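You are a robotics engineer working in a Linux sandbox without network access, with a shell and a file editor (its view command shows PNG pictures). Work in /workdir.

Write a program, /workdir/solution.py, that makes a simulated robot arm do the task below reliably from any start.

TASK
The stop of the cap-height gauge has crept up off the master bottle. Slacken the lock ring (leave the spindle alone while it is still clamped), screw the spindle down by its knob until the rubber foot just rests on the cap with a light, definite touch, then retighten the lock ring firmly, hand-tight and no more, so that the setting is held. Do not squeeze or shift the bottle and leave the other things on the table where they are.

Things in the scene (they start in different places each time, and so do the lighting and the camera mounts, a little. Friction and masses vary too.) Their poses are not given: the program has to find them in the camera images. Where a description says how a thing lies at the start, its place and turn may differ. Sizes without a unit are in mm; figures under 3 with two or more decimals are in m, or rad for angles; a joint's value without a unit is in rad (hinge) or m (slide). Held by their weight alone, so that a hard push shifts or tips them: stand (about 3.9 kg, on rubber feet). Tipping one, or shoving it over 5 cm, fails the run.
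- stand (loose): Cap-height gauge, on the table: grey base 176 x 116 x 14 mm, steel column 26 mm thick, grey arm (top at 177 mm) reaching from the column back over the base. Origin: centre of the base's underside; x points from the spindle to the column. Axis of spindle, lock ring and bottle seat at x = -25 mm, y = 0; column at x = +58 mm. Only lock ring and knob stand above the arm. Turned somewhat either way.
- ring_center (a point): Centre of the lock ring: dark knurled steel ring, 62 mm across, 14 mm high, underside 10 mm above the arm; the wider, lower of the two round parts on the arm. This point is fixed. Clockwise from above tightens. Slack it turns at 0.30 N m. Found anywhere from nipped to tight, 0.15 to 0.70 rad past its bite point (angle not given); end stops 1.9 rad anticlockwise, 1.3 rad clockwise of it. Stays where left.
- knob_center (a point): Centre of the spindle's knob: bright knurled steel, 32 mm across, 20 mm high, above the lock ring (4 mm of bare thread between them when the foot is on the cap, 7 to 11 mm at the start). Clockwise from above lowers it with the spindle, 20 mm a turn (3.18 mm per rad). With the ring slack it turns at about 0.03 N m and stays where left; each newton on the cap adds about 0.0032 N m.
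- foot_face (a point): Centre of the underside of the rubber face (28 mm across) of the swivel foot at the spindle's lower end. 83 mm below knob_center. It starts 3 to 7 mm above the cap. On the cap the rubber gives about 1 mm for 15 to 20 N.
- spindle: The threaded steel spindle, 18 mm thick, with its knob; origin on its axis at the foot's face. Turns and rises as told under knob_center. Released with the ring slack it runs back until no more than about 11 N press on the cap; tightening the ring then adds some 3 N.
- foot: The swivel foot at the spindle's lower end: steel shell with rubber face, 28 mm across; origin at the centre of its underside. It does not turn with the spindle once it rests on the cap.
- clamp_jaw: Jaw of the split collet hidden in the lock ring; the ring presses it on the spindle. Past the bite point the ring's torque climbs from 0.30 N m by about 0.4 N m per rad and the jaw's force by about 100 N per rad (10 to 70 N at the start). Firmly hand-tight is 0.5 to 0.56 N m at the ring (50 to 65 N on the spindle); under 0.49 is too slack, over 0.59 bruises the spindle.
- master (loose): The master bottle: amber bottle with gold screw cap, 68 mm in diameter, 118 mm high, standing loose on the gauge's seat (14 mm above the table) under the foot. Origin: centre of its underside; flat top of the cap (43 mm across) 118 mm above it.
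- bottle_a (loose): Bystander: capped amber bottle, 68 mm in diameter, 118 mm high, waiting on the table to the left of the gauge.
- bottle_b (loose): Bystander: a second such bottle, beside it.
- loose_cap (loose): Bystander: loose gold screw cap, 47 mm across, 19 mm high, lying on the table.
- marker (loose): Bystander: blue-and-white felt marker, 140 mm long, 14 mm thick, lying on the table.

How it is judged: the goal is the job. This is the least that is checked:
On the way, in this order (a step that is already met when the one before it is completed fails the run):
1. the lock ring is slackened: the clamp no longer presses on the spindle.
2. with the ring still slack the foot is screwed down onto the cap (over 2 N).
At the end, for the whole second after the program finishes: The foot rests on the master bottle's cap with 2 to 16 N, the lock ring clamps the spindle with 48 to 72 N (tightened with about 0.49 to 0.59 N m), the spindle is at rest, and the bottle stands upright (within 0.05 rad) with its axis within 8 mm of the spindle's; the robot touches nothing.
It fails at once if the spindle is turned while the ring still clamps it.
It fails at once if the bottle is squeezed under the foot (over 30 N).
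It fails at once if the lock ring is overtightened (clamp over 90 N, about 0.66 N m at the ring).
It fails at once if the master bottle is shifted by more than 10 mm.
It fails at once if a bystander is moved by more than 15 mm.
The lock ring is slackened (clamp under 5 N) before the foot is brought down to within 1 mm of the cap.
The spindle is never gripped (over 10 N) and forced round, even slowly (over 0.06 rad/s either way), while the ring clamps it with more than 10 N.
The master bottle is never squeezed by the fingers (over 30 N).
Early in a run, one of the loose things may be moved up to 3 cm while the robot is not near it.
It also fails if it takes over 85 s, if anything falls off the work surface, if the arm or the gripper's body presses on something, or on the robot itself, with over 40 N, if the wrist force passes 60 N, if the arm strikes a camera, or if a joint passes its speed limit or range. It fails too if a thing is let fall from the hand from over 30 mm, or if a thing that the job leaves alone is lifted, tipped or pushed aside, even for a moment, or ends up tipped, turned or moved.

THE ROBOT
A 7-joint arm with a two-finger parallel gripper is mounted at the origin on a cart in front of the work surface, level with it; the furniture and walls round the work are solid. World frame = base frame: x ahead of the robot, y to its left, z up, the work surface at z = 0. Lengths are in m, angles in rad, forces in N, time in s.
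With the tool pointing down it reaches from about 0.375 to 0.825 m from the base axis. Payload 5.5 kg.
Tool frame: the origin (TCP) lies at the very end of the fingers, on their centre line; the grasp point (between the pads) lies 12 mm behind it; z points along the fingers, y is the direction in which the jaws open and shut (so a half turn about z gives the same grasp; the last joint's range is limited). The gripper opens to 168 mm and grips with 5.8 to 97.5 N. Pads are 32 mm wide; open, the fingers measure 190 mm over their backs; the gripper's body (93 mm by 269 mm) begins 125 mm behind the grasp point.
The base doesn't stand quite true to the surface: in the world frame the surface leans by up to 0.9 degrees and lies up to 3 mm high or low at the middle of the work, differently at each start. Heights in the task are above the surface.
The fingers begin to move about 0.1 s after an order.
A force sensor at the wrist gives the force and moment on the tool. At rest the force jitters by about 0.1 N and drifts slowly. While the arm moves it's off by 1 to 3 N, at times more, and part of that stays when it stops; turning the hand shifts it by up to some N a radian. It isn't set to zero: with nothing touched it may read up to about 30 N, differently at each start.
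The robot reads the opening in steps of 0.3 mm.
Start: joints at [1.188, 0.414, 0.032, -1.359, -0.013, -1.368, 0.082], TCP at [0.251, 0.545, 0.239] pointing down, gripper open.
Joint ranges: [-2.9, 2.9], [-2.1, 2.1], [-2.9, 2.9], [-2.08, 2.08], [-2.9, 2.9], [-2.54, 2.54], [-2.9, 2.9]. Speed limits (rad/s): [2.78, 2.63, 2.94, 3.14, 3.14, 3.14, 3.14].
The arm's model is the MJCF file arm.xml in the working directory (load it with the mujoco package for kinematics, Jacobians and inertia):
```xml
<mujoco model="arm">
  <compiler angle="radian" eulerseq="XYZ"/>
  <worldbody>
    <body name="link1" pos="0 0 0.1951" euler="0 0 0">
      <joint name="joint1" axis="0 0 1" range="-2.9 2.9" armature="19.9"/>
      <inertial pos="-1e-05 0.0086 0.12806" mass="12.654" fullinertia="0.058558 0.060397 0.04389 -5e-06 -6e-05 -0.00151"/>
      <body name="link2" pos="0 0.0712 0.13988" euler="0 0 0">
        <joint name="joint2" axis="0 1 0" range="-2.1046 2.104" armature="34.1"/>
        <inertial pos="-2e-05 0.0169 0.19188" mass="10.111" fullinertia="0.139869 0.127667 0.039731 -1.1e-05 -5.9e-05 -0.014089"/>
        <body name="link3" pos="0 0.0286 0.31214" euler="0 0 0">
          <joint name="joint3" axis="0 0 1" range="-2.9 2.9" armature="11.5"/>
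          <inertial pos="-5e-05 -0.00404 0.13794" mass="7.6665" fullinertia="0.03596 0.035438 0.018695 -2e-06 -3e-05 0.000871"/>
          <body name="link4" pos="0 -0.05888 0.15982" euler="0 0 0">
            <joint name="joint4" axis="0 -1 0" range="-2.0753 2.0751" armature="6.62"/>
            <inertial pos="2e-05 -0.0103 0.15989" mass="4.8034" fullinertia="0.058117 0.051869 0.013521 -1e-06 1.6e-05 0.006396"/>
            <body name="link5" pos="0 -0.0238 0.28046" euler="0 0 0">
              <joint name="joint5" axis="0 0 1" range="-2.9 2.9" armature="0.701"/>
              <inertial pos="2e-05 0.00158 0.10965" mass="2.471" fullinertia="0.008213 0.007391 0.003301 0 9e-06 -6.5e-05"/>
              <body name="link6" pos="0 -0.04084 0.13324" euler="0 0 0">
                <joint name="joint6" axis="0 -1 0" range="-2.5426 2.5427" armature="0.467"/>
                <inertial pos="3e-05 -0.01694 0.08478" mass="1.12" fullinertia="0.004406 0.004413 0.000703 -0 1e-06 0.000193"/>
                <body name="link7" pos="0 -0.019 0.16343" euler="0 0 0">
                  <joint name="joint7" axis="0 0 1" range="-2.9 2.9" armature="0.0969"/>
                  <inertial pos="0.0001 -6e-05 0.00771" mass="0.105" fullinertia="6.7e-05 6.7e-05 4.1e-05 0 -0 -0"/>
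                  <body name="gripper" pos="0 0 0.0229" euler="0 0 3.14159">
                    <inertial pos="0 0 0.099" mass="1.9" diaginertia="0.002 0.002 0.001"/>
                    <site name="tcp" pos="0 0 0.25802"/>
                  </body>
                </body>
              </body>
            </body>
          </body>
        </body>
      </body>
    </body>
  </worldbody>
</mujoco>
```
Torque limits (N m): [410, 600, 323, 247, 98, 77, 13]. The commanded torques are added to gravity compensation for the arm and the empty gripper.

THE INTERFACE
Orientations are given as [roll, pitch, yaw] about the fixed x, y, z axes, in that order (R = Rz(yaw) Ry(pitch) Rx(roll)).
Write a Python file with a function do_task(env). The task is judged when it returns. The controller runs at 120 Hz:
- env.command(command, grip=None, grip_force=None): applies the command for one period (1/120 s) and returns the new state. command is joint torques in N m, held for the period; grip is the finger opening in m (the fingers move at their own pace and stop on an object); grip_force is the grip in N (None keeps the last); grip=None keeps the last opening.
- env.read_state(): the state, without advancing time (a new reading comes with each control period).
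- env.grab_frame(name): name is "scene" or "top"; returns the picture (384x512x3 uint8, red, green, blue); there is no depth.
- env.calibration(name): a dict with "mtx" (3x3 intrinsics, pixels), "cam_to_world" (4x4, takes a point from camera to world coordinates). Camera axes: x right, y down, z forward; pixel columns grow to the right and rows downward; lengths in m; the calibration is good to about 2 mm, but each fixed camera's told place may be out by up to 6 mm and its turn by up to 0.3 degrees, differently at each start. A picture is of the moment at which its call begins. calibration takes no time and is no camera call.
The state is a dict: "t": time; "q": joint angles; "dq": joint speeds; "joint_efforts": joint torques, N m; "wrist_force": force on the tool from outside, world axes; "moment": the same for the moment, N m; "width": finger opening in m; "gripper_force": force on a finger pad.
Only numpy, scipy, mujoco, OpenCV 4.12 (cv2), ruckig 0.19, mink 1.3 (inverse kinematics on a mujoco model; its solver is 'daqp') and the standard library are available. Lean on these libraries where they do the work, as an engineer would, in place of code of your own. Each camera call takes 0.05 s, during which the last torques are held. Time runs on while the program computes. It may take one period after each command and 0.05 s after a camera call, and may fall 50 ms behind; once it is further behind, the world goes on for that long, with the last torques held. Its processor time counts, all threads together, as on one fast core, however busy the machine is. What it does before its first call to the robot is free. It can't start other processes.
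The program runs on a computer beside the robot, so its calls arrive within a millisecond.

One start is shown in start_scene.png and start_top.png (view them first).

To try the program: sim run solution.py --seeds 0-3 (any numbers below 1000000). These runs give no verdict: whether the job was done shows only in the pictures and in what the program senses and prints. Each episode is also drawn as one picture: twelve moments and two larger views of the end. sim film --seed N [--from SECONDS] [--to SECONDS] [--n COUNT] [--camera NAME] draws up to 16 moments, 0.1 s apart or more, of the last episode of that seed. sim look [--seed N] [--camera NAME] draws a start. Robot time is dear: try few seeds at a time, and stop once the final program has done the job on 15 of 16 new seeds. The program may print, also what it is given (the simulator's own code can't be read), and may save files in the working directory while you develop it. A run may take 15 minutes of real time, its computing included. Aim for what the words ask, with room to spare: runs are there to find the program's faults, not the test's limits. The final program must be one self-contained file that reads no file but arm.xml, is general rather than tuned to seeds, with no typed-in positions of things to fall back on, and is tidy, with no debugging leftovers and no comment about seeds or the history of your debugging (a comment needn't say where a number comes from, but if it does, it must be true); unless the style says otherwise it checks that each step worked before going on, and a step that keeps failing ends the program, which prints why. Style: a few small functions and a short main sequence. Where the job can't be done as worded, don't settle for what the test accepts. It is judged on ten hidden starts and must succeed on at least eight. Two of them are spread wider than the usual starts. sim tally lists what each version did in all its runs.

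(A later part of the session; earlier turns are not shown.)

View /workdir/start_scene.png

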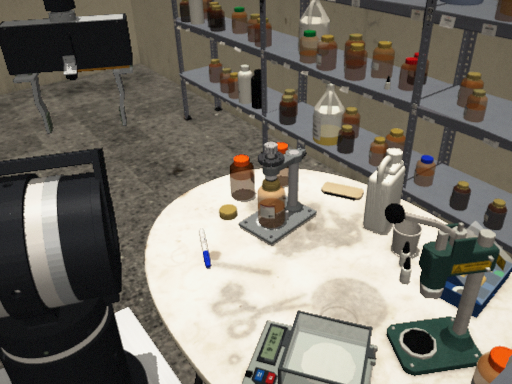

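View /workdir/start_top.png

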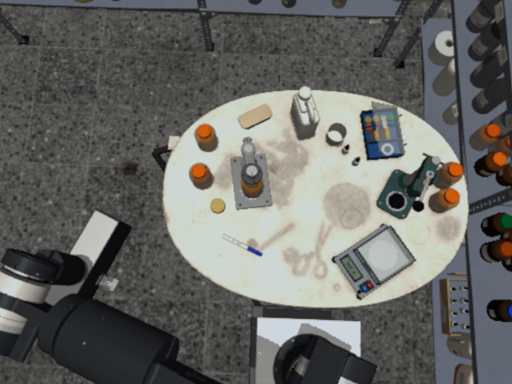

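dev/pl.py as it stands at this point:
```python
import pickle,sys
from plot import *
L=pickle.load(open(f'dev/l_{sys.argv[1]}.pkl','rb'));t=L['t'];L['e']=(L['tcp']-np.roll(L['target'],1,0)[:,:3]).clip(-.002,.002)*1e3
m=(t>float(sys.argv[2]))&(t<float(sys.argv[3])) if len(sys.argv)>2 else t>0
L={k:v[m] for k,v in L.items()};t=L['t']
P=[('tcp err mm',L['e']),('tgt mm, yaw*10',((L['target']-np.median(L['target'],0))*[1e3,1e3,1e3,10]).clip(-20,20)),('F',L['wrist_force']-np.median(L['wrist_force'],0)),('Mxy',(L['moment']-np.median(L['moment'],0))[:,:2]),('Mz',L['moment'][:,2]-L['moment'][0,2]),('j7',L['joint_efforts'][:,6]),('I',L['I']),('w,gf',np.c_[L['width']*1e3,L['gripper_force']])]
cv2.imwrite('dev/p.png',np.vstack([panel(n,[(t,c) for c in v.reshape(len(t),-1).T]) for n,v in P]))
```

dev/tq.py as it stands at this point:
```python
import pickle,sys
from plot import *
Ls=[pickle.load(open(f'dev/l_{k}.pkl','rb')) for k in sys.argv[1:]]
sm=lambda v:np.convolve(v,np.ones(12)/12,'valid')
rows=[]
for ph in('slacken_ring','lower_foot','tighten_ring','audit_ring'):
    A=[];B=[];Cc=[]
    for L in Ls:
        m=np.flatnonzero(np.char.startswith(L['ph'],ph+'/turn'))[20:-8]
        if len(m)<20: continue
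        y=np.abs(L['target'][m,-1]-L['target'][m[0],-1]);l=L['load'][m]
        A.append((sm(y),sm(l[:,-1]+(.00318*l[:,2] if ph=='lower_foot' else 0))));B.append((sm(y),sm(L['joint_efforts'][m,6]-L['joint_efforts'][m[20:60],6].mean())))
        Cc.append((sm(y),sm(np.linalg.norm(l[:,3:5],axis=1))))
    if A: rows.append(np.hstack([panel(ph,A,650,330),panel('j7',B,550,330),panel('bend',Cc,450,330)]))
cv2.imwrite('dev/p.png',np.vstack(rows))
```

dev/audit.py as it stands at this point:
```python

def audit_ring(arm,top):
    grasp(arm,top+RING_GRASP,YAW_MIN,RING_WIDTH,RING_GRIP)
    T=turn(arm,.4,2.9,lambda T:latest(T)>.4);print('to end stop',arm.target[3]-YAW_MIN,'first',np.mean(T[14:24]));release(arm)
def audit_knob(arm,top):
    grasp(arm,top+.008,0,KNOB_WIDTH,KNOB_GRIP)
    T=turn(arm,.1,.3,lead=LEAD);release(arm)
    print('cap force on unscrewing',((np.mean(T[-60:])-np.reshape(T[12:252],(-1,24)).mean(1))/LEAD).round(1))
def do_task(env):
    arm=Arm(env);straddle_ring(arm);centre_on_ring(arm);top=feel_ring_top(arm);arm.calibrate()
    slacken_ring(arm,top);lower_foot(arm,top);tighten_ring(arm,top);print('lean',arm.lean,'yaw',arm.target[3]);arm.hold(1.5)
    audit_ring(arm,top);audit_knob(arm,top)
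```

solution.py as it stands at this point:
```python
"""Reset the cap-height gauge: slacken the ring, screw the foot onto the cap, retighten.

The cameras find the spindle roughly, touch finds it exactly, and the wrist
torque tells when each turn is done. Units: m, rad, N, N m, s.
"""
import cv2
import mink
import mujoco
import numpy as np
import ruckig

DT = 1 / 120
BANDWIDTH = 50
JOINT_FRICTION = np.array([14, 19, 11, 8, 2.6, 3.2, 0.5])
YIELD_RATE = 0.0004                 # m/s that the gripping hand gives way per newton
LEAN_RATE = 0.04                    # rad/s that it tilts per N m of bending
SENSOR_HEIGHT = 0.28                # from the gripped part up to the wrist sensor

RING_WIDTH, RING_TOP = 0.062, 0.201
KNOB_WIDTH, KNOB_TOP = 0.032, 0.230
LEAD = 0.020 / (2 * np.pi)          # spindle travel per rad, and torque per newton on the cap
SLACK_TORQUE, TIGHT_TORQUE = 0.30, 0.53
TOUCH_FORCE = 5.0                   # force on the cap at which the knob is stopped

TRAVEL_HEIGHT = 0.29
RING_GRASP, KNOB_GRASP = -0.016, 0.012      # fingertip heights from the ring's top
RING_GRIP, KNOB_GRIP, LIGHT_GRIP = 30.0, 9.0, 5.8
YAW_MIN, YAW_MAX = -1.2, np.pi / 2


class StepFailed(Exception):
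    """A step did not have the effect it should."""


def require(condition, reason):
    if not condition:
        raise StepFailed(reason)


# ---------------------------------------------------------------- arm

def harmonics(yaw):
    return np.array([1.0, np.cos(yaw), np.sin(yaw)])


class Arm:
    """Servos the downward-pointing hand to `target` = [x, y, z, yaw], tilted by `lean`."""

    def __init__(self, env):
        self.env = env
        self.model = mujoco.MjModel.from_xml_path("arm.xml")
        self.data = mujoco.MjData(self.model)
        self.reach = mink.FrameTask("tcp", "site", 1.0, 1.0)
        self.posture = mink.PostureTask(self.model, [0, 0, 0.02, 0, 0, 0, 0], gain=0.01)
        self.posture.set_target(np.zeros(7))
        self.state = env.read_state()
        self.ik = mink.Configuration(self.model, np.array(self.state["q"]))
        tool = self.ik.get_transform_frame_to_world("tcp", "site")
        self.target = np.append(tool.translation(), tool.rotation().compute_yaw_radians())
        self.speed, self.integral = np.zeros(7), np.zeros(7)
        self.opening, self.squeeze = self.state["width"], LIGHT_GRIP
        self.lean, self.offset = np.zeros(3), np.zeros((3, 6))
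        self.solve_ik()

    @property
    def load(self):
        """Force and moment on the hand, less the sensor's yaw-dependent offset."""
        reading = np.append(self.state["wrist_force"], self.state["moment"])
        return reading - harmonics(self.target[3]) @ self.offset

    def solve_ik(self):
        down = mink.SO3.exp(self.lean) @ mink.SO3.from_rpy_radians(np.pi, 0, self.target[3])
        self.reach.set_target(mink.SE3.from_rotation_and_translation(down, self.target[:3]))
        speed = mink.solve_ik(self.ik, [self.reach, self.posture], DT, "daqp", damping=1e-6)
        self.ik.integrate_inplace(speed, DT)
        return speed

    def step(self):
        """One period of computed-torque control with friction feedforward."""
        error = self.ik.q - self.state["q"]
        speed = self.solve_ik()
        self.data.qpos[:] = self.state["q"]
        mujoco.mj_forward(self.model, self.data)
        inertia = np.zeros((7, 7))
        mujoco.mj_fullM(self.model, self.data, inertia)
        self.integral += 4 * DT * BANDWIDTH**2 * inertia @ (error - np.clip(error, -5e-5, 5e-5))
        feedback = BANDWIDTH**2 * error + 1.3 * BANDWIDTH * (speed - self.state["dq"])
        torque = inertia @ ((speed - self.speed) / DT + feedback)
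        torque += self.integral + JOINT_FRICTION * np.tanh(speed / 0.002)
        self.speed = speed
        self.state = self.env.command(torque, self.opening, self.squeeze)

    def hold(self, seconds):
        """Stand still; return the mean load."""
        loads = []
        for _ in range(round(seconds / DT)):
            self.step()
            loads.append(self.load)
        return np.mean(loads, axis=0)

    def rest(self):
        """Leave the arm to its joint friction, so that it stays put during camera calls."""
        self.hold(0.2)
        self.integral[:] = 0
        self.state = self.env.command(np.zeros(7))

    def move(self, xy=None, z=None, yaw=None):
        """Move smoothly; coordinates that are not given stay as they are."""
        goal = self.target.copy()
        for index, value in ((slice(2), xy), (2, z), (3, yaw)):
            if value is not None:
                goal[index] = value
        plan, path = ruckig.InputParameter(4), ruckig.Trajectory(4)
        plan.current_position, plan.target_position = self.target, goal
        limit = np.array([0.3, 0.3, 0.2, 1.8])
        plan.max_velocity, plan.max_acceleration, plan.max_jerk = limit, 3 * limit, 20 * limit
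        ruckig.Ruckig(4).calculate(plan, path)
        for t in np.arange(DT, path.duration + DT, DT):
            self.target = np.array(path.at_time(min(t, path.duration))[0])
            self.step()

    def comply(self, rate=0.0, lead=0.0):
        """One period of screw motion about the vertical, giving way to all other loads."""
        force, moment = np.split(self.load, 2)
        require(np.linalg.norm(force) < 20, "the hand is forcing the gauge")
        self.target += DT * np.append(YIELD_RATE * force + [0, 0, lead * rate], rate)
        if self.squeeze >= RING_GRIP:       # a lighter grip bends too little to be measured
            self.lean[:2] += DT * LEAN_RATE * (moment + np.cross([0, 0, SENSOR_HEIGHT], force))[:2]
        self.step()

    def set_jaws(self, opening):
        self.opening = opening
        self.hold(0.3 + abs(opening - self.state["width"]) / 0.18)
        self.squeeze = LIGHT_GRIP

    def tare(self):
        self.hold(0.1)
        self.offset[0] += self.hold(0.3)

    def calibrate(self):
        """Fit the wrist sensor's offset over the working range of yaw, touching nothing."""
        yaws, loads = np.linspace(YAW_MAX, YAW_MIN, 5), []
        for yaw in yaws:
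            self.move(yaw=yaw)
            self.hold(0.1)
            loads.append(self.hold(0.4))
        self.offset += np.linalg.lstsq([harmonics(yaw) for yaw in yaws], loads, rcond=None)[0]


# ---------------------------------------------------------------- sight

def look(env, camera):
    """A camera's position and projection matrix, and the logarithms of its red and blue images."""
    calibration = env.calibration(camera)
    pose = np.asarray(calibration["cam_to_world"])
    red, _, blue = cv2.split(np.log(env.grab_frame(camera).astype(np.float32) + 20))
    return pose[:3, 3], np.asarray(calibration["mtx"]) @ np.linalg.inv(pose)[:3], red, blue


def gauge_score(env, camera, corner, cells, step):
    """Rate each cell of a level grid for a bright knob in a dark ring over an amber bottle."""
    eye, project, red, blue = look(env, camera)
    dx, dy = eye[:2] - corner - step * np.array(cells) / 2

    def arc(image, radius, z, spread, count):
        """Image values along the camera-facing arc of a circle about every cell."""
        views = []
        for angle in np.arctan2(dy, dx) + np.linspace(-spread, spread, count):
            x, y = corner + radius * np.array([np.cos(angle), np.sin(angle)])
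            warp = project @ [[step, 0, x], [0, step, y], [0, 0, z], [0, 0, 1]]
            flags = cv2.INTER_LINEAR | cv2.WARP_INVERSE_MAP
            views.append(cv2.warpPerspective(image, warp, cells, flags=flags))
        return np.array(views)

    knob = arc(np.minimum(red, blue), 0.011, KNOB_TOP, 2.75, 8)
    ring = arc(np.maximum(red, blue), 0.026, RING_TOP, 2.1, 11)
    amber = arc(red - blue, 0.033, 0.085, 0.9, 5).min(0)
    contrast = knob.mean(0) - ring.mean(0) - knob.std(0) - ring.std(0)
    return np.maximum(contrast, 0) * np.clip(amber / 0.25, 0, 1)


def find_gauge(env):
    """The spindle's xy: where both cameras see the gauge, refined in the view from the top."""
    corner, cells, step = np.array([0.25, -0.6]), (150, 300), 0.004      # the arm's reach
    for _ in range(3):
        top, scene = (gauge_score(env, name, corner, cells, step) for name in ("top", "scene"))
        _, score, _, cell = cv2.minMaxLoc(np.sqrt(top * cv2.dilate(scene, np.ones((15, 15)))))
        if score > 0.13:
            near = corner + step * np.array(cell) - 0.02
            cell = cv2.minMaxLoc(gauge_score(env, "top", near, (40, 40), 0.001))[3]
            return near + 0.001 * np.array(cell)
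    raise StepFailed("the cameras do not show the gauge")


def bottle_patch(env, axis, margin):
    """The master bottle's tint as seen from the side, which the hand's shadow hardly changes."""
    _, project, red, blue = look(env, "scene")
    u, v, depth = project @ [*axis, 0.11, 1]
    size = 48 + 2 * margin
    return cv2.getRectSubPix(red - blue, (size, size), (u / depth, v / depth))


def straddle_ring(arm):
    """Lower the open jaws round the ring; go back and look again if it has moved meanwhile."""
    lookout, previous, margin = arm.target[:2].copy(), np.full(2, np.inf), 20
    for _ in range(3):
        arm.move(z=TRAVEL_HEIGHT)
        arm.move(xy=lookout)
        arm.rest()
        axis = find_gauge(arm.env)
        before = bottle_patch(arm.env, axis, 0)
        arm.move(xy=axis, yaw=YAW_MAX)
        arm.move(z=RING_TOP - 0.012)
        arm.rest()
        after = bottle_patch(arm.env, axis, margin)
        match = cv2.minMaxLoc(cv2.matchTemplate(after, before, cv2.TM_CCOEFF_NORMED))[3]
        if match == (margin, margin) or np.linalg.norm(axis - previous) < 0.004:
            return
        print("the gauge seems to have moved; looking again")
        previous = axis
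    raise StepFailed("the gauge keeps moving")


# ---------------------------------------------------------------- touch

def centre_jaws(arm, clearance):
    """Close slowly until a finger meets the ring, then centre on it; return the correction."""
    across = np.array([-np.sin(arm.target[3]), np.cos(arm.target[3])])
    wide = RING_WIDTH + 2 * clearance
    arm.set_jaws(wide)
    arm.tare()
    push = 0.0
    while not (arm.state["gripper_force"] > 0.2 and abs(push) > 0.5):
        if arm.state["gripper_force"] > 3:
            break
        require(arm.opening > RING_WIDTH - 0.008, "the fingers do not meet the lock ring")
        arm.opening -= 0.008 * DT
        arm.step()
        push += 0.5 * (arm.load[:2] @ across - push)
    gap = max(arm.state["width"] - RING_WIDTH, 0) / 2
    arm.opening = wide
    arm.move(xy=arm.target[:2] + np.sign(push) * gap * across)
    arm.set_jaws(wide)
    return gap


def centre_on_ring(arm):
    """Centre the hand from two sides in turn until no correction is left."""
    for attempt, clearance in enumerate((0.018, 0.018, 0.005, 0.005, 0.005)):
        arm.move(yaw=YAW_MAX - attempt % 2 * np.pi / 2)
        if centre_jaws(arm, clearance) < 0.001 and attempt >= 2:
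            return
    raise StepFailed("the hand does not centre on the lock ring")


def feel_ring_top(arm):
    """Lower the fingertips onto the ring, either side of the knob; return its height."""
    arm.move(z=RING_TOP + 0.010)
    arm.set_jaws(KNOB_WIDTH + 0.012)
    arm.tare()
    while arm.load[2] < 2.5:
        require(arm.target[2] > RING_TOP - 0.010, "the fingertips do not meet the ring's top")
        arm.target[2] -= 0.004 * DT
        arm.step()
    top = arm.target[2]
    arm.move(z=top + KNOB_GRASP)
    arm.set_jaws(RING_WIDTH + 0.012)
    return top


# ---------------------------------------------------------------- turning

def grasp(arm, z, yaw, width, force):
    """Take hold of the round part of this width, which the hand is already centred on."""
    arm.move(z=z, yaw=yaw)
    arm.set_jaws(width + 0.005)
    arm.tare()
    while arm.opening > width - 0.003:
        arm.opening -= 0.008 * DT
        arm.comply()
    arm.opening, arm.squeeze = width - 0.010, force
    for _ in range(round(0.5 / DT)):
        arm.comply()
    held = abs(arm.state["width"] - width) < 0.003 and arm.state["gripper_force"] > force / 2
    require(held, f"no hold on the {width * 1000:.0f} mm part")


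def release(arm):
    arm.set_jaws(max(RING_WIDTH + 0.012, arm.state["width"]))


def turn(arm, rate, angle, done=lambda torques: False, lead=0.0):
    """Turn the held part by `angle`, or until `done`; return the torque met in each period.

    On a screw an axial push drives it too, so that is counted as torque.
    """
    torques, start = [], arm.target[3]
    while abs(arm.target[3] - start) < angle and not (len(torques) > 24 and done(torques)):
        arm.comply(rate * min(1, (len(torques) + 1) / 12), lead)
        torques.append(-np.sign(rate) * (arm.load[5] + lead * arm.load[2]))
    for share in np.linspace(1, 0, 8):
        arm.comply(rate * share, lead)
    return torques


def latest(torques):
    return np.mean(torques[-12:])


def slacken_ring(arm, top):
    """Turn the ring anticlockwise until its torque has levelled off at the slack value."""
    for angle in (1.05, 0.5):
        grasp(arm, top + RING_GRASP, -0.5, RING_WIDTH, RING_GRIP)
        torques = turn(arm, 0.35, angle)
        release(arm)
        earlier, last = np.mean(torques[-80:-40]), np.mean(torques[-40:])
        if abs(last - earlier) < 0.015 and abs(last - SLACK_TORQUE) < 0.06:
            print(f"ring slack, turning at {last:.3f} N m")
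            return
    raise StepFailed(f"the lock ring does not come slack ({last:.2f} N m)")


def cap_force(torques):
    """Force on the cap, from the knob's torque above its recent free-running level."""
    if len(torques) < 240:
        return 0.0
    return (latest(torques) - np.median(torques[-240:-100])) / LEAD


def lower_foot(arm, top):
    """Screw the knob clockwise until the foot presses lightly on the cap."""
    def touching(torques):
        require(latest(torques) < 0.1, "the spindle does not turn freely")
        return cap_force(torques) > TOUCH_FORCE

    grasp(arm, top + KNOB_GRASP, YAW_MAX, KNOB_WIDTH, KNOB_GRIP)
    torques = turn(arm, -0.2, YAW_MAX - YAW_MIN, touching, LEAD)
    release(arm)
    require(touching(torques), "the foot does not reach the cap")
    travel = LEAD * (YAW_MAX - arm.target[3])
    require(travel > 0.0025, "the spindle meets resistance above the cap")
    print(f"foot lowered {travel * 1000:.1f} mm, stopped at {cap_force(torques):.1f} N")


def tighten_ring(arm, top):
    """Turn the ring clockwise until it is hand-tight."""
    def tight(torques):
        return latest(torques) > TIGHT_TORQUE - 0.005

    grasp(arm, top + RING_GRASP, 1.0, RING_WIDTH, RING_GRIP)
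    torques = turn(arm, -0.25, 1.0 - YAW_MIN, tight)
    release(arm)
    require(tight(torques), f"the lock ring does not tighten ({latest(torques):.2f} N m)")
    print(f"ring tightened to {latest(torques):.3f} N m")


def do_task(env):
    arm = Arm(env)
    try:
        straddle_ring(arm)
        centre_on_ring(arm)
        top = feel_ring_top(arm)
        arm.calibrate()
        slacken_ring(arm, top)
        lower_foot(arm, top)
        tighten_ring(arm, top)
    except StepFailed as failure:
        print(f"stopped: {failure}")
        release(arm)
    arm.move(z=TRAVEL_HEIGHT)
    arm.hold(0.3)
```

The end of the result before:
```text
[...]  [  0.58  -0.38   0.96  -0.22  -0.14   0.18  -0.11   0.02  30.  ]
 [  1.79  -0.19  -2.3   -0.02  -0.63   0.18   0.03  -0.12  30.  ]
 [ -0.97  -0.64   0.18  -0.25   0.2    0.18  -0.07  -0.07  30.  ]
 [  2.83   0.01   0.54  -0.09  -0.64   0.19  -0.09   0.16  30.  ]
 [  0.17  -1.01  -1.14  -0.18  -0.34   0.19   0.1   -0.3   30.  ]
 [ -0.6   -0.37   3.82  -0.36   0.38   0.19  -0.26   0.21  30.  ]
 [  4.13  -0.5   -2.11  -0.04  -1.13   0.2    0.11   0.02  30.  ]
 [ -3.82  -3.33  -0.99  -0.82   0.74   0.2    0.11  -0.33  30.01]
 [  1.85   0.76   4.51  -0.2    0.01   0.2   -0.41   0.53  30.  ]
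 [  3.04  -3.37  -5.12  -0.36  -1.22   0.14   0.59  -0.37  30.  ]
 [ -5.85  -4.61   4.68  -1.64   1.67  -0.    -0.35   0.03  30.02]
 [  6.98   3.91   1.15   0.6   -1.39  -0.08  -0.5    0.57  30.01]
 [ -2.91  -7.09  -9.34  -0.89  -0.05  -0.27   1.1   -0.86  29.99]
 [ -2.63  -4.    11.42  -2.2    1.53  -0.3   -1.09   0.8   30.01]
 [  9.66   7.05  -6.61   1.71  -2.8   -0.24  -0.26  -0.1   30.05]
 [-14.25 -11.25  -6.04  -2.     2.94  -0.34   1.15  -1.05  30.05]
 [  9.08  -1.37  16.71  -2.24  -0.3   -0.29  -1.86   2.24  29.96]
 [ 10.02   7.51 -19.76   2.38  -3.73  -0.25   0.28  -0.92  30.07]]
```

```bash
cd /workdir; python3 - <<'E'
s=open('solution.py').read()
def R(a,b):
    global s
    assert s.count(a)==1,a
    s=s.replace(a,b)
R("        force, moment = np.split(self.load, 2)\n","        force, moment = np.split(self.smooth_load, 2)\n")
R("self.opening, self.squeeze)\n","self.opening, self.squeeze)\n        self.smooth_load += 0.15 * (self.load - self.smooth_load)\n")
R("        self.lean, self.offset = np.zeros(3), np.zeros((3, 6))\n","        self.lean, self.offset, self.smooth_load = np.zeros(3), np.zeros((3, 6)), np.zeros(6)\n")
R("LEAN_RATE = 0.04 ","LEAN_RATE = 0.02 ")
R("< 20,","< 15,")
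open('solution.py','w').write(s)
E
sed -i 's/np.linalg.norm(l\[:,3:5\],axis=1)/np.linalg.norm((l[:,3:]+np.cross([0,0,.47],l[:,:3]))[:,:2],axis=1)/; s/.bend./"tip moment at table"/' dev/tq.py
cat solution.py dev/audit.py dev/logtail.py > dev/t2.py; sim run dev/t2.py --seeds 1;python3 dev/tq.py 19763; cp dev/p.png dev/q.png; python3 dev/pl.py 19763
```

View /workdir/dev/q.png

View /workdir/dev/p.png

```text
seed 1: ran (78.64 s, 0.06 s of it while the program computed)
  peaks (forces smoothed over 0.04 s; joint_speed as a share of its limit): {'wrist_N': 4.72, 'joint_speed': 0.57}
  printed:
    ring slack, turning at 0.303 N m
    foot lowered 4.7 mm, stopped at 5.1 N
    ring tightened to 0.525 N m
    lean [-0.01299342 -0.00149516  0.        ] yaw -0.6656249999999957
    to end stop 2.6916666666666744 first 0.10309165470501414
    cap force on unscrewing [ 2.7  2.9  1.8  1.   0.5 -3.1 -5.2 -1.4 -1.4  0.3]
    log 19763
seed 1 drawn, picture: /workdir/pics/film_26_1.png
1 run
```

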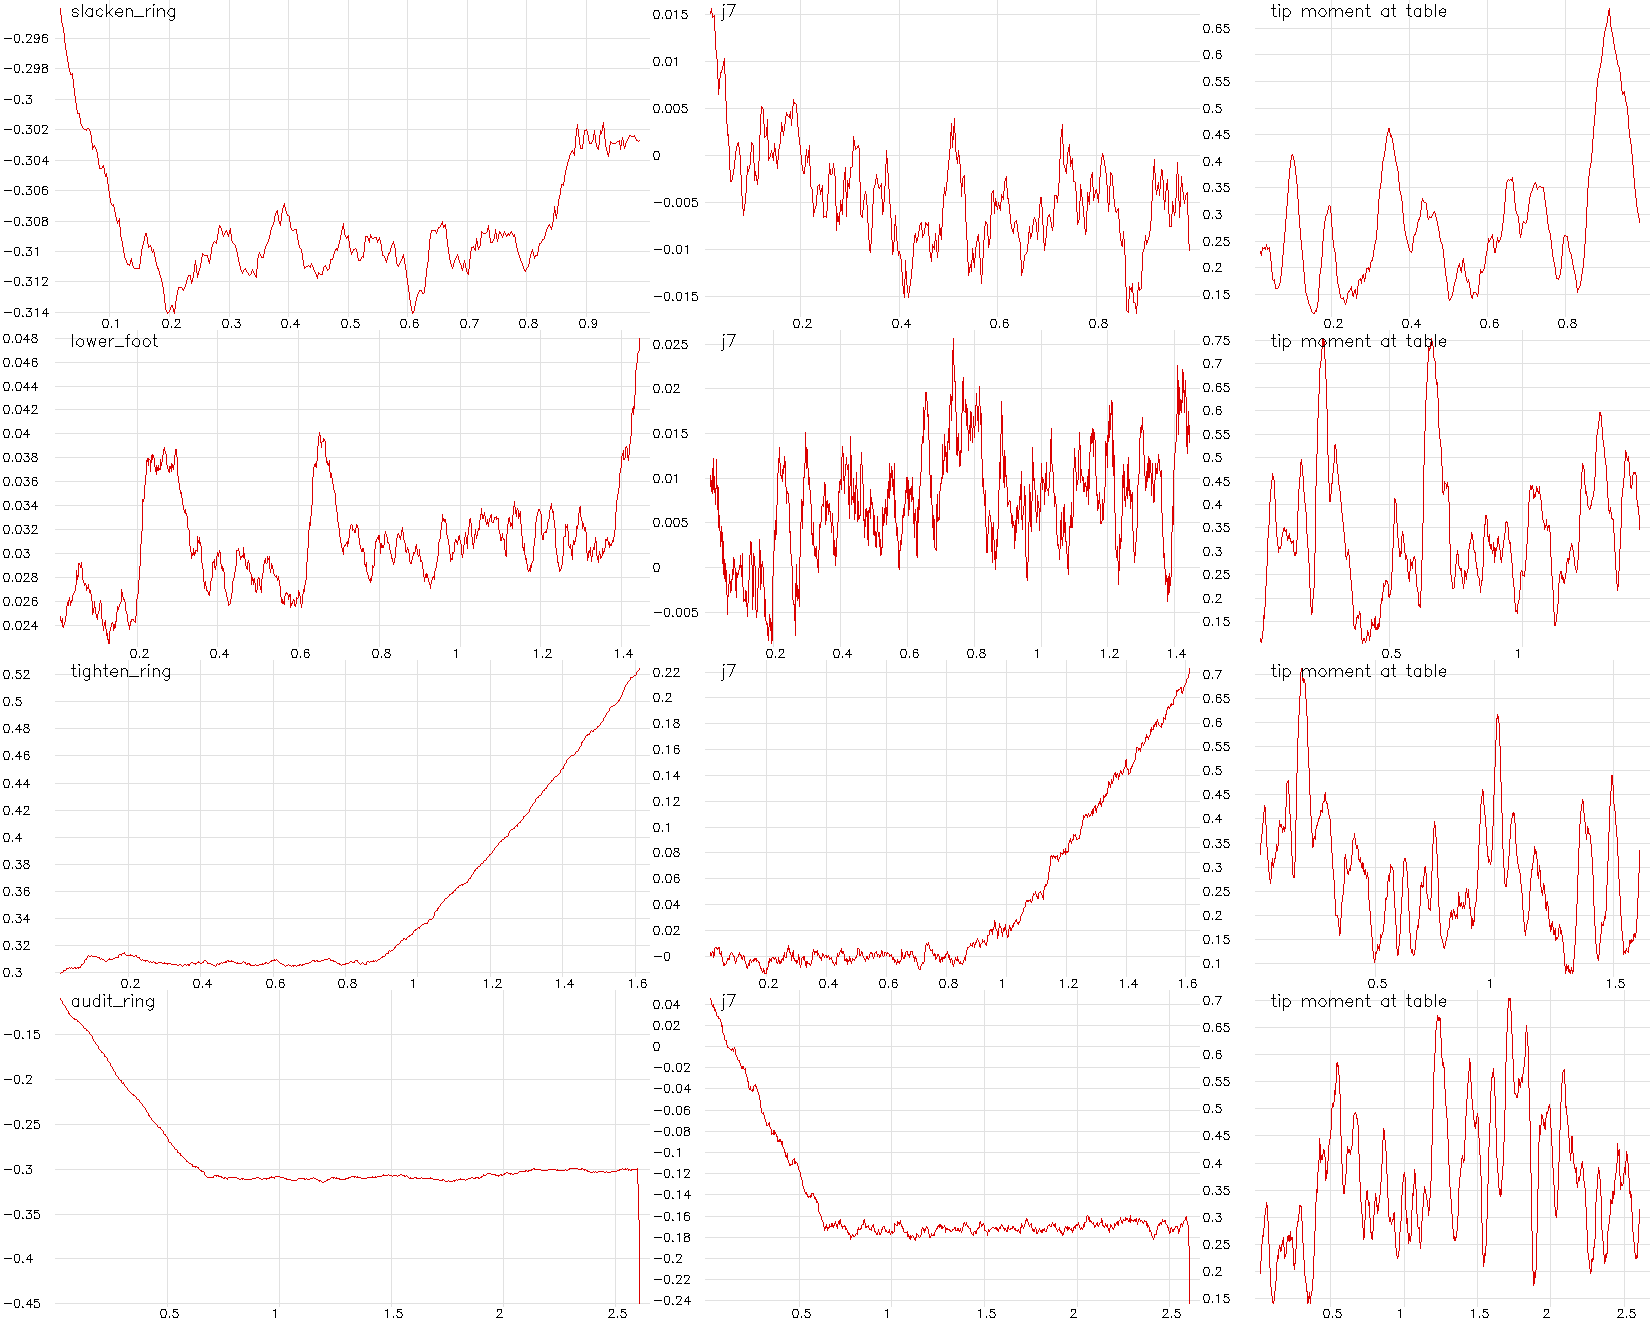

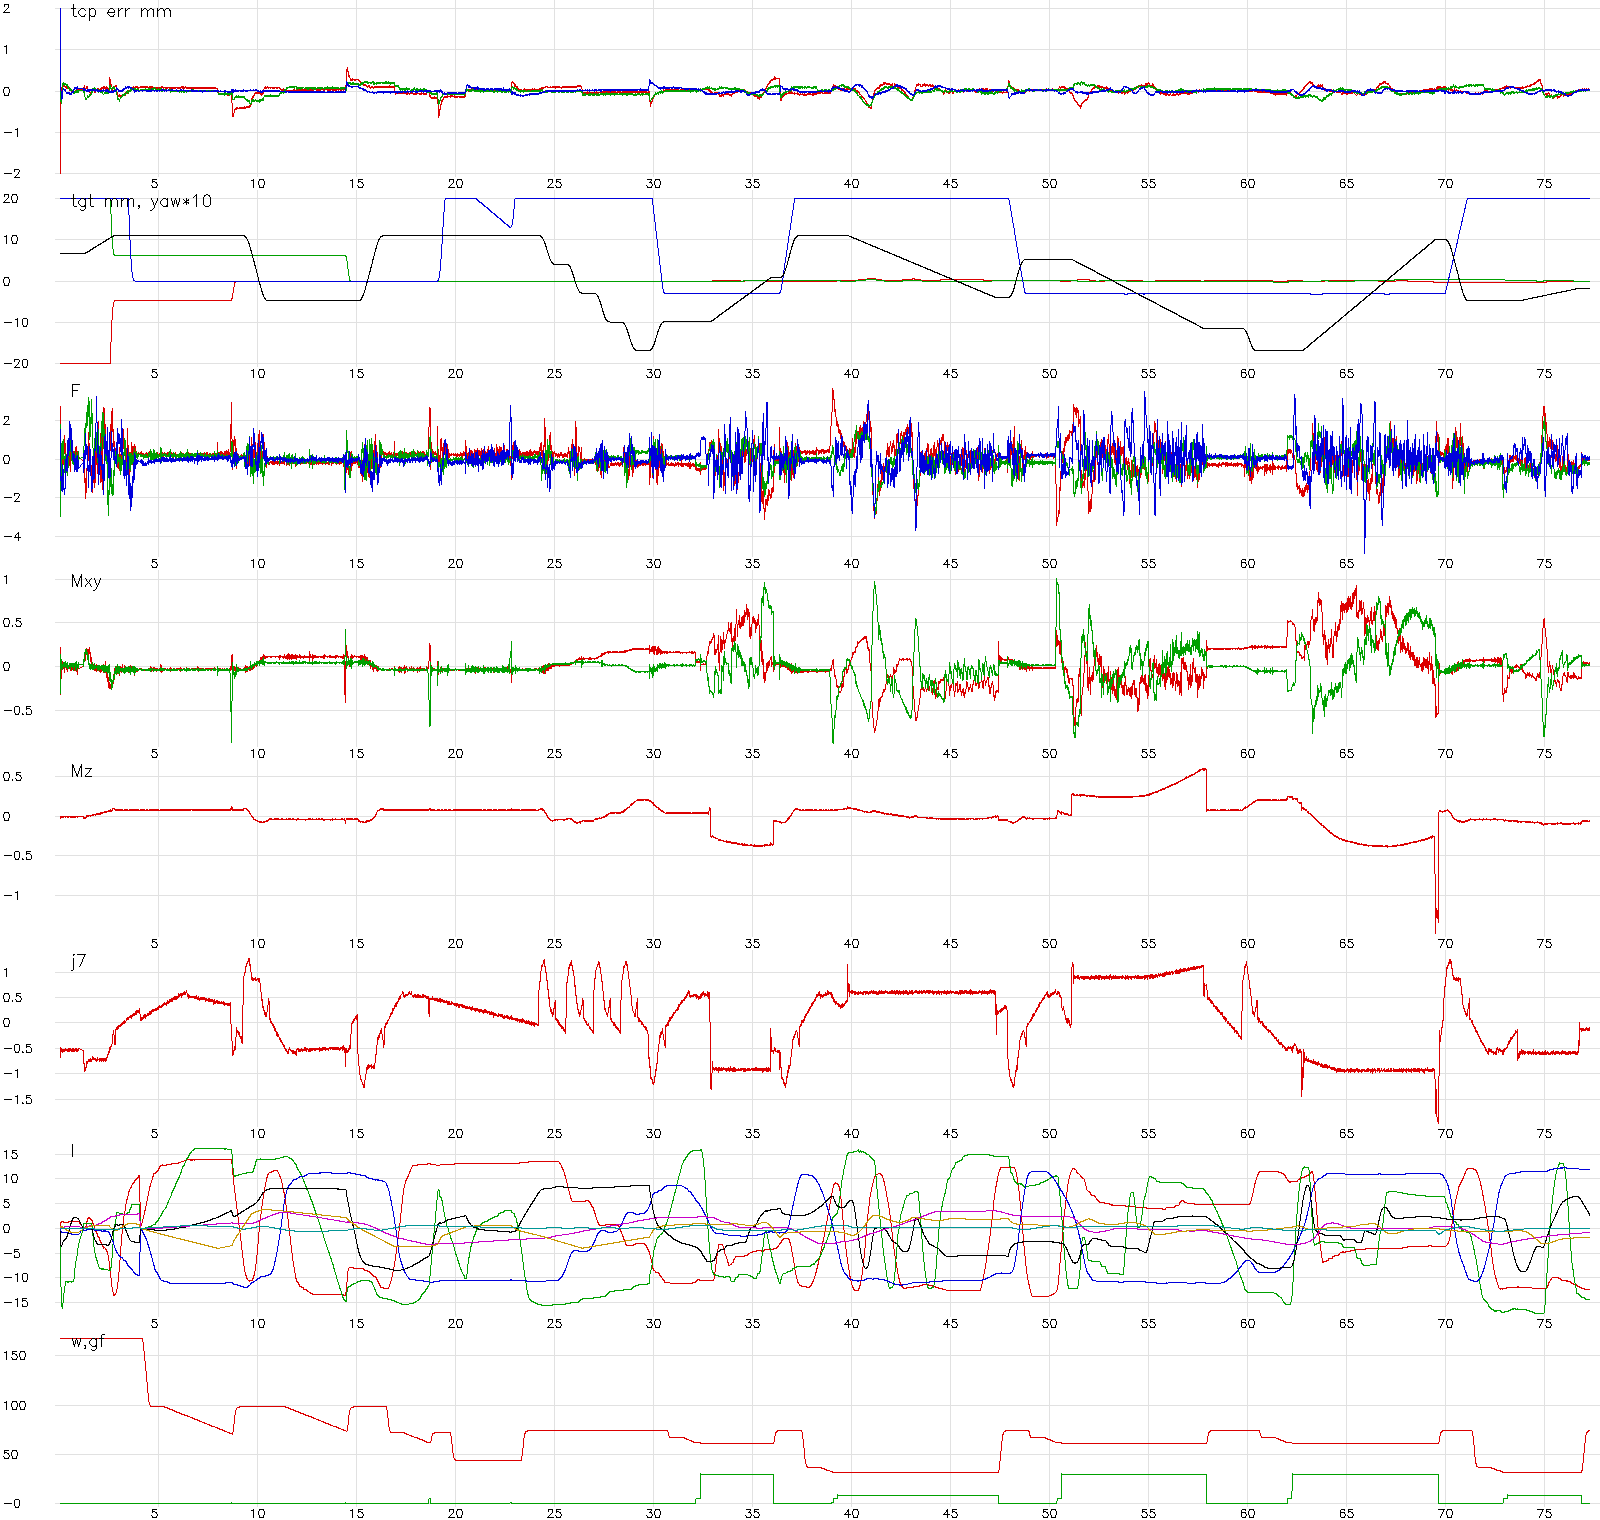

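```bash
cd /workdir; python3 - <<'E'
s=open('solution.py').read()
def R(a,b):
    global s
    assert s.count(a)==1,a
    s=s.replace(a,b)
R("Force and moment on the hand,","Force and moment at the grip,")
R("        return reading - harmonics(self.target[3]) @ self.offset\n","""        force, moment = np.split(reading - harmonics(self.target[3]) @ self.offset, 2)
        sensor = SENSOR_HEIGHT * np.array([self.lean[1], -self.lean[0], 1])
        return np.append(force, moment + np.cross(sensor, force))
""")
i=s.index("    @property");j=s.index("    def solve_ik")
s=s[:i]+'''    @property
    def reading(self):
        """The wrist sensor's force and moment, less its yaw-dependent offset."""
        raw = np.append(self.state["wrist_force"], self.state["moment"])
        return raw - harmonics(self.target[3]) @ self.offset

    @property
    def load(self):
        """Force on the hand, and moment about the gripped part."""
        force, moment = np.split(self.reading, 2)
        sensor = SENSOR_HEIGHT * np.array([self.lean[1], -self.lean[0], 1])
        return np.append(force, moment + np.cross(sensor, force))

'''+s[j:]
R("(moment + np.cross([0, 0, SENSOR_HEIGHT], force))[:2]","moment[:2]")
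R('''mean load."""
        loads = []''','''mean sensor reading."""
        readings = []''')
R("loads.append(self.load)\n        return np.mean(loads,","readings.append(self.reading)\n        return np.mean(readings,")
R("yaws, loads =","yaws, readings =");R("loads.append(self.hold","readings.append(self.hold");R("yaws], loads,","yaws], readings,")
open('solution.py','w').write(s)
E
sed -i "s/0,0,.47/0,0,.19/; s/'audit_ring'):/'audit_ring','audit_knob'):/; s/,330)/,290)/g" dev/tq.py; sed -i 's/,.4,2.9,lambda T:latest(T)>.4)/,.3,1.0)/; s/.to end stop.,arm.target\[3\]-YAW_MIN,.first.,np.mean(T\[14:24\])/"held rise",np.mean(T[-50:])-np.polyfit(np.arange(20,120)-6,T[20:120],1)[1]/' dev/audit.py
cat solution.py dev/audit.py dev/logtail.py > dev/t2.py; sim run dev/t2.py --seeds 1-4;python3 dev/tq.py 19763 66119 41024 89743
```

View /workdir/dev/p.png

```text
seed 1: ran (74.55 s, 0.05 s of it while the program computed)
  peaks (forces smoothed over 0.04 s; joint_speed as a share of its limit): {'wrist_N': 4.78, 'joint_speed': 0.57}
  printed:
    ring slack, turning at 0.309 N m
    foot lowered 4.7 mm, stopped at 5.1 N
    ring tightened to 0.525 N m
    lean [-0.01295738 -0.00140616  0.        ] yaw -0.667708333333329
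    held rise 0.22870465065970702
    cap force on unscrewing [ 4.4  3.5  2.2  0.7  0.5  0.4  0.4  0.2  0.4 -0.1]
    log 19763
seed 2: ran (76.92 s, 0.05 s of it while the program computed)
  peaks (forces smoothed over 0.04 s; joint_speed as a share of its limit): {'wrist_N': 5.83, 'joint_speed': 0.57}
  printed:
    ring slack, turning at 0.305 N m
    foot lowered 5.8 mm, stopped at 5.2 N
    ring tightened to 0.526 N m
    lean [0.00629995 0.00244531 0.        ] yaw -0.33229166666666293
    held rise 0.22201638575473692
    cap force on unscrewing [ 5.1  4.   2.2  1.3 -0.2  0.5  0.7  0.1 -0.1  0.1]
    log 66119
seed 3: ran (75.88 s, 0.1 s of it while the program computed)
  peaks (forces smoothed over 0.04 s; joint_speed as a share of its limit): {'wrist_N': 6.12, 'joint_speed': 0.57}
  printed:
    ring slack, turning at 0.310 N m
    foot lowered 4.0 mm, stopped at 5.1 N
    ring tightened to 0.525 N m
    lean [0.01384456 0.00078425 0.        ] yaw -0.6239583333333293
    held rise 0.2274335479193028
    cap force on unscrewing [4.6 3.6 2.5 1.4 0.8 0.1 0.5 1.2 0.5 0.8]
    log 41024
seed 4: ran (71.97 s, 0.05 s of it while the program computed)
  peaks (forces smoothed over 0.04 s; joint_speed as a share of its limit): {'wrist_N': 4.82, 'joint_speed': 0.57}
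  printed:
    ring slack, turning at 0.305 N m
    foot lowered 3.5 mm, stopped at 5.3 N
    ring tightened to 0.526 N m
    lean [-5.45614154e-03  6.35455752e-06  0.00000000e+00] yaw -0.4072916666666632
    held rise 0.2291101984198012
    cap force on unscrewing [ 4.9  4.   2.1  1.2  0.6 -0.3 -0.1 -0.1  0.  -0.4]
    log 89743
seed 1 drawn, picture: /workdir/pics/film_30_1.png
seed 2 drawn, picture: /workdir/pics/film_30_2.png
seed 3 drawn, picture: /workdir/pics/film_30_3.png
seed 4 drawn, picture: /workdir/pics/film_30_4.png
4 run
```

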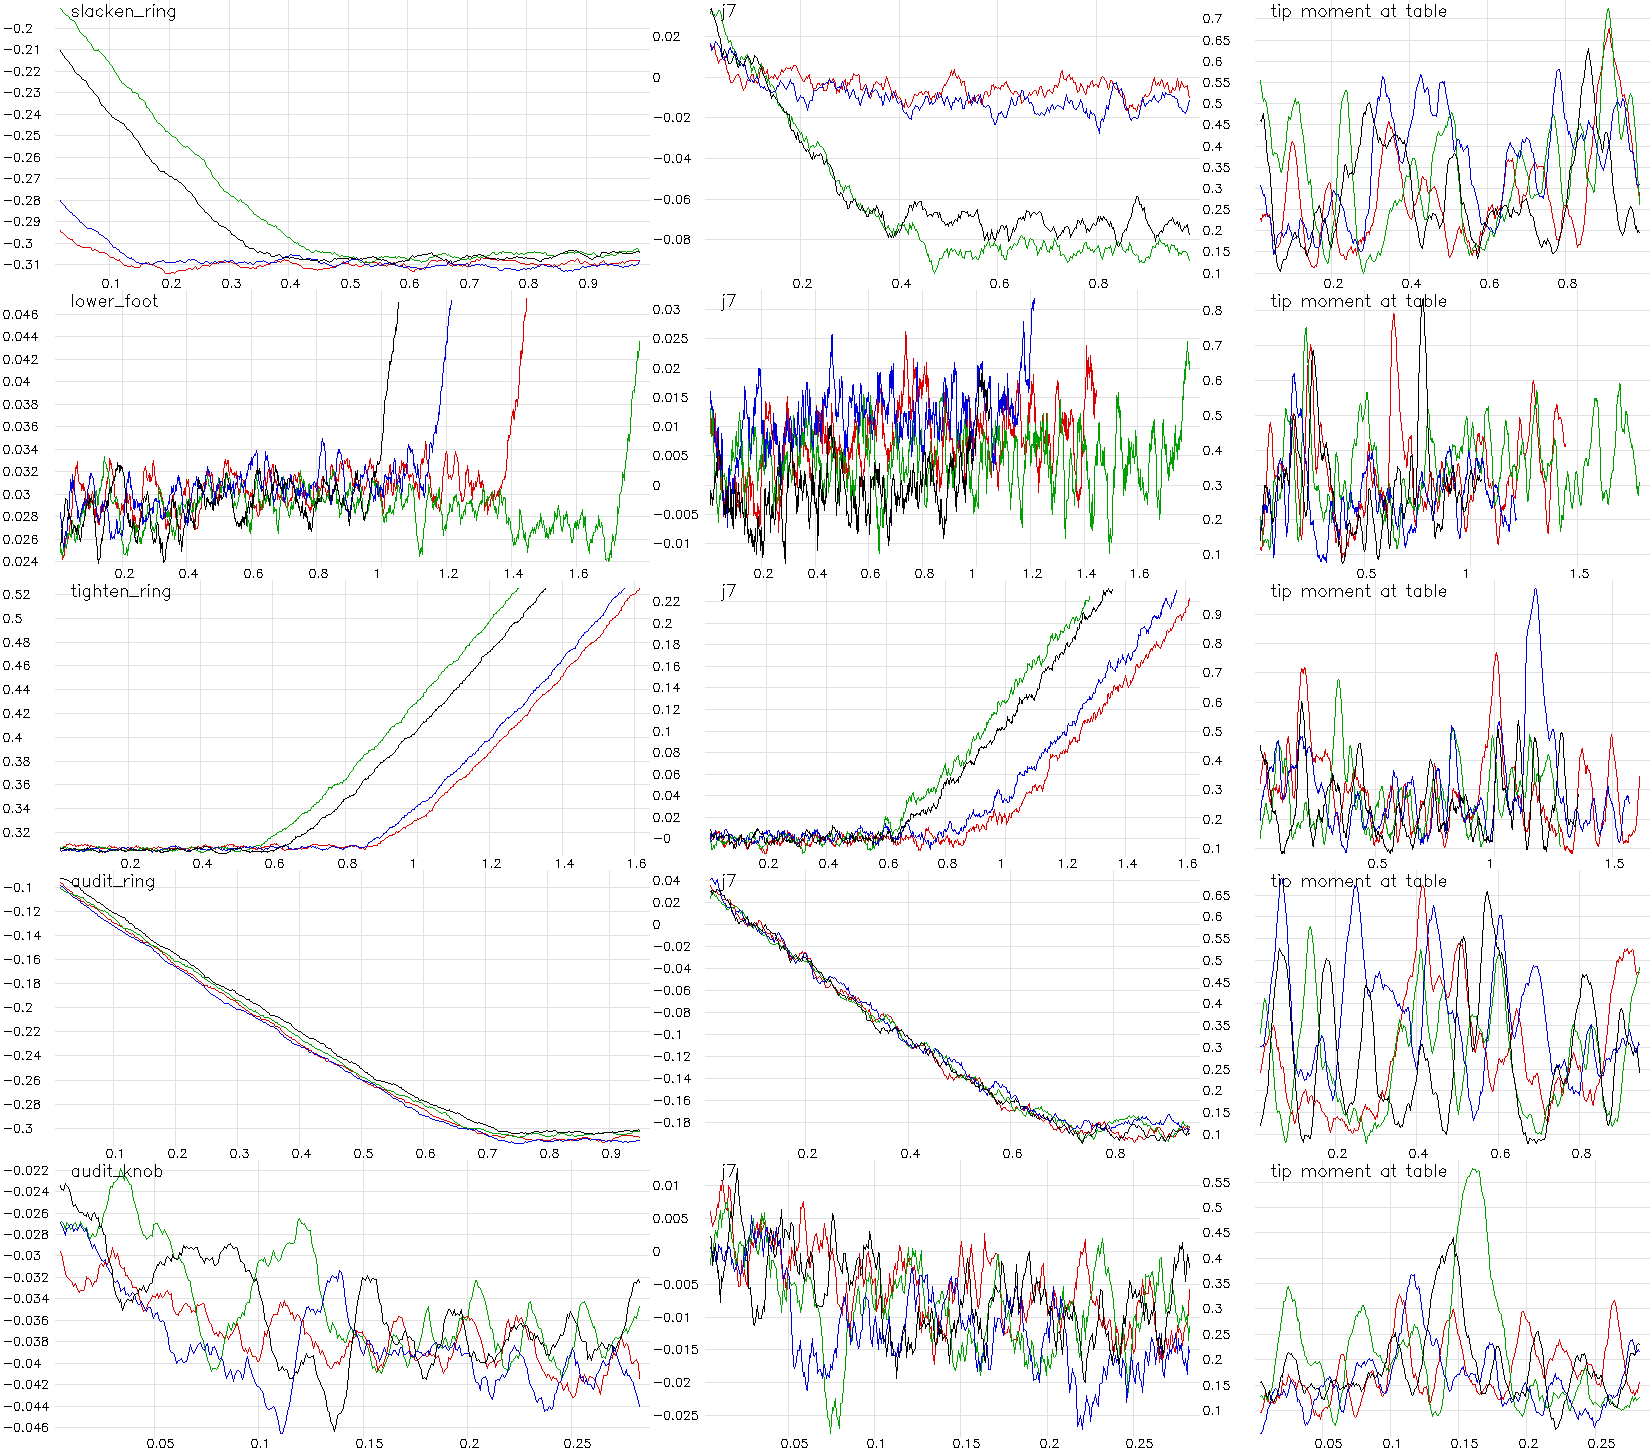

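```bash
cd /workdir; python3 - <<'E'
import pickle,numpy as np
L=pickle.load(open('dev/l_41024.pkl','rb'));print([(L['t'][i],L['t'][i+1],L['ph'][i]) for i in np.flatnonzero(np.diff(L['t'])>.01)])
s=open('solution.py').read()
def R(a,b):
    global s
    assert s.count(a)==1,a
    s=s.replace(a,b)
R('''    push = 0.0
    while not (arm.state["gripper_force"] > 0.2 and abs(push) > 0.5):
        if arm.state["gripper_force"] > 3:
            break
''','''    push = pad = 0.0
    while not (pad > 3 or (pad > 0.2 and abs(push) > 0.5)):      # both fingers touch, or one
''')
R("across - push)\n","across - push)\n        pad = arm.state[\"gripper_force\"]\n")
R("travel > 0.0025","travel > 0.002")
R("BANDWIDTH = 50\n","BANDWIDTH = 50                      # of the joint servo, rad/s\n")
open('solution.py','w').write(s)
E
cat solution.py - > dev/t3.py <<'E'
def do_task(env):
    top, scene = (gauge_score(env, n, np.array([.25,-.6]), (150,300), .004) for n in ("top", "scene"))
    S=np.sqrt(top*cv2.dilate(scene,np.ones((15,15))));_,v,_,l=cv2.minMaxLoc(S);cv2.circle(S,l,8,0,-1)
    print('det',find_gauge(env),round(v,2),round(float(S.max()),2))
E
sim run dev/t3.py --seeds 20-43 | grep det | paste - - -
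cat solution.py - > dev/t4.py <<'E'
_do=do_task
class W:
    def __init__(s,e):s.e=e;s.command=e.command;s.read_state=e.read_state;s.calibration=e.calibration
    def grab_frame(s,n):
        i=s.e.grab_frame(n);return np.roll(i,9,1) if s.e.read_state()['t']<2.5 else i
def do_task(env):
    a=env.grab_frame('scene');_do(W(env));env.command(np.zeros(7));b=env.grab_frame('scene')
    cv2.imwrite('/workdir/dev/diff.png',cv2.resize(np.hstack([x[110:290,160:350,::-1] for x in(a,b,cv2.absdiff(a,b)*np.uint8(2))]),None,fx=3,fy=3))
E
sim run dev/t4.py --seeds 2
```

View /workdir/dev/diff.png

```text
[(np.float64(0.9583), np.float64(1.175), np.str_('straddle_ring/rest/hold')), (np.float64(4.3), np.float64(4.3667), np.str_('straddle_ring/rest/hold')), (np.float64(69.8833), np.float64(69.9417), np.str_('audit_knob/grasp/comply'))]
    det [0.485 0.038] 0.53 0.02	    det [0.557 0.075] 0.42 0.05	    det [ 0.505 -0.041] 0.52 0.02
    det [0.564 0.082] 0.48 0.0	    det [0.539 0.047] 0.64 0.0	    det [0.555 0.065] 0.55 0.0
    det [ 0.507 -0.038] 0.51 0.0	    det [0.527 0.179] 0.56 0.04	    det [0.48  0.154] 0.69 0.04
    det [0.506 0.18 ] 0.5 0.03	    det [0.477 0.09 ] 0.59 0.01	    det [0.477 0.024] 0.51 0.02
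    det [0.522 0.02 ] 0.51 0.0	    det [0.482 0.076] 0.37 0.0	    det [0.505 0.153] 0.35 0.02
    det [0.441 0.148] 0.45 0.0	    det [0.574 0.039] 0.41 0.0	    det [0.513 0.091] 0.34 0.03
    det [ 0.486 -0.012] 0.48 0.02	    det [0.478 0.194] 0.61 0.05	    det [0.564 0.101] 0.54 0.04
    det [0.606 0.108] 0.45 0.06	    det [0.566 0.021] 0.42 0.0	    det [ 0.56  -0.013] 0.35 0.05
seed 2: ran (69.48 s)
  peaks (forces smoothed over 0.04 s; joint_speed as a share of its limit): {'wrist_N': 4.83, 'joint_speed': 0.57}
  printed:
    the gauge seems to have moved; looking again
    ring slack, turning at 0.308 N m
    foot lowered 5.8 mm, stopped at 5.0 N
    ring tightened to 0.526 N m
seed 2 drawn, picture: /workdir/pics/film_55_2.png
1 run
```

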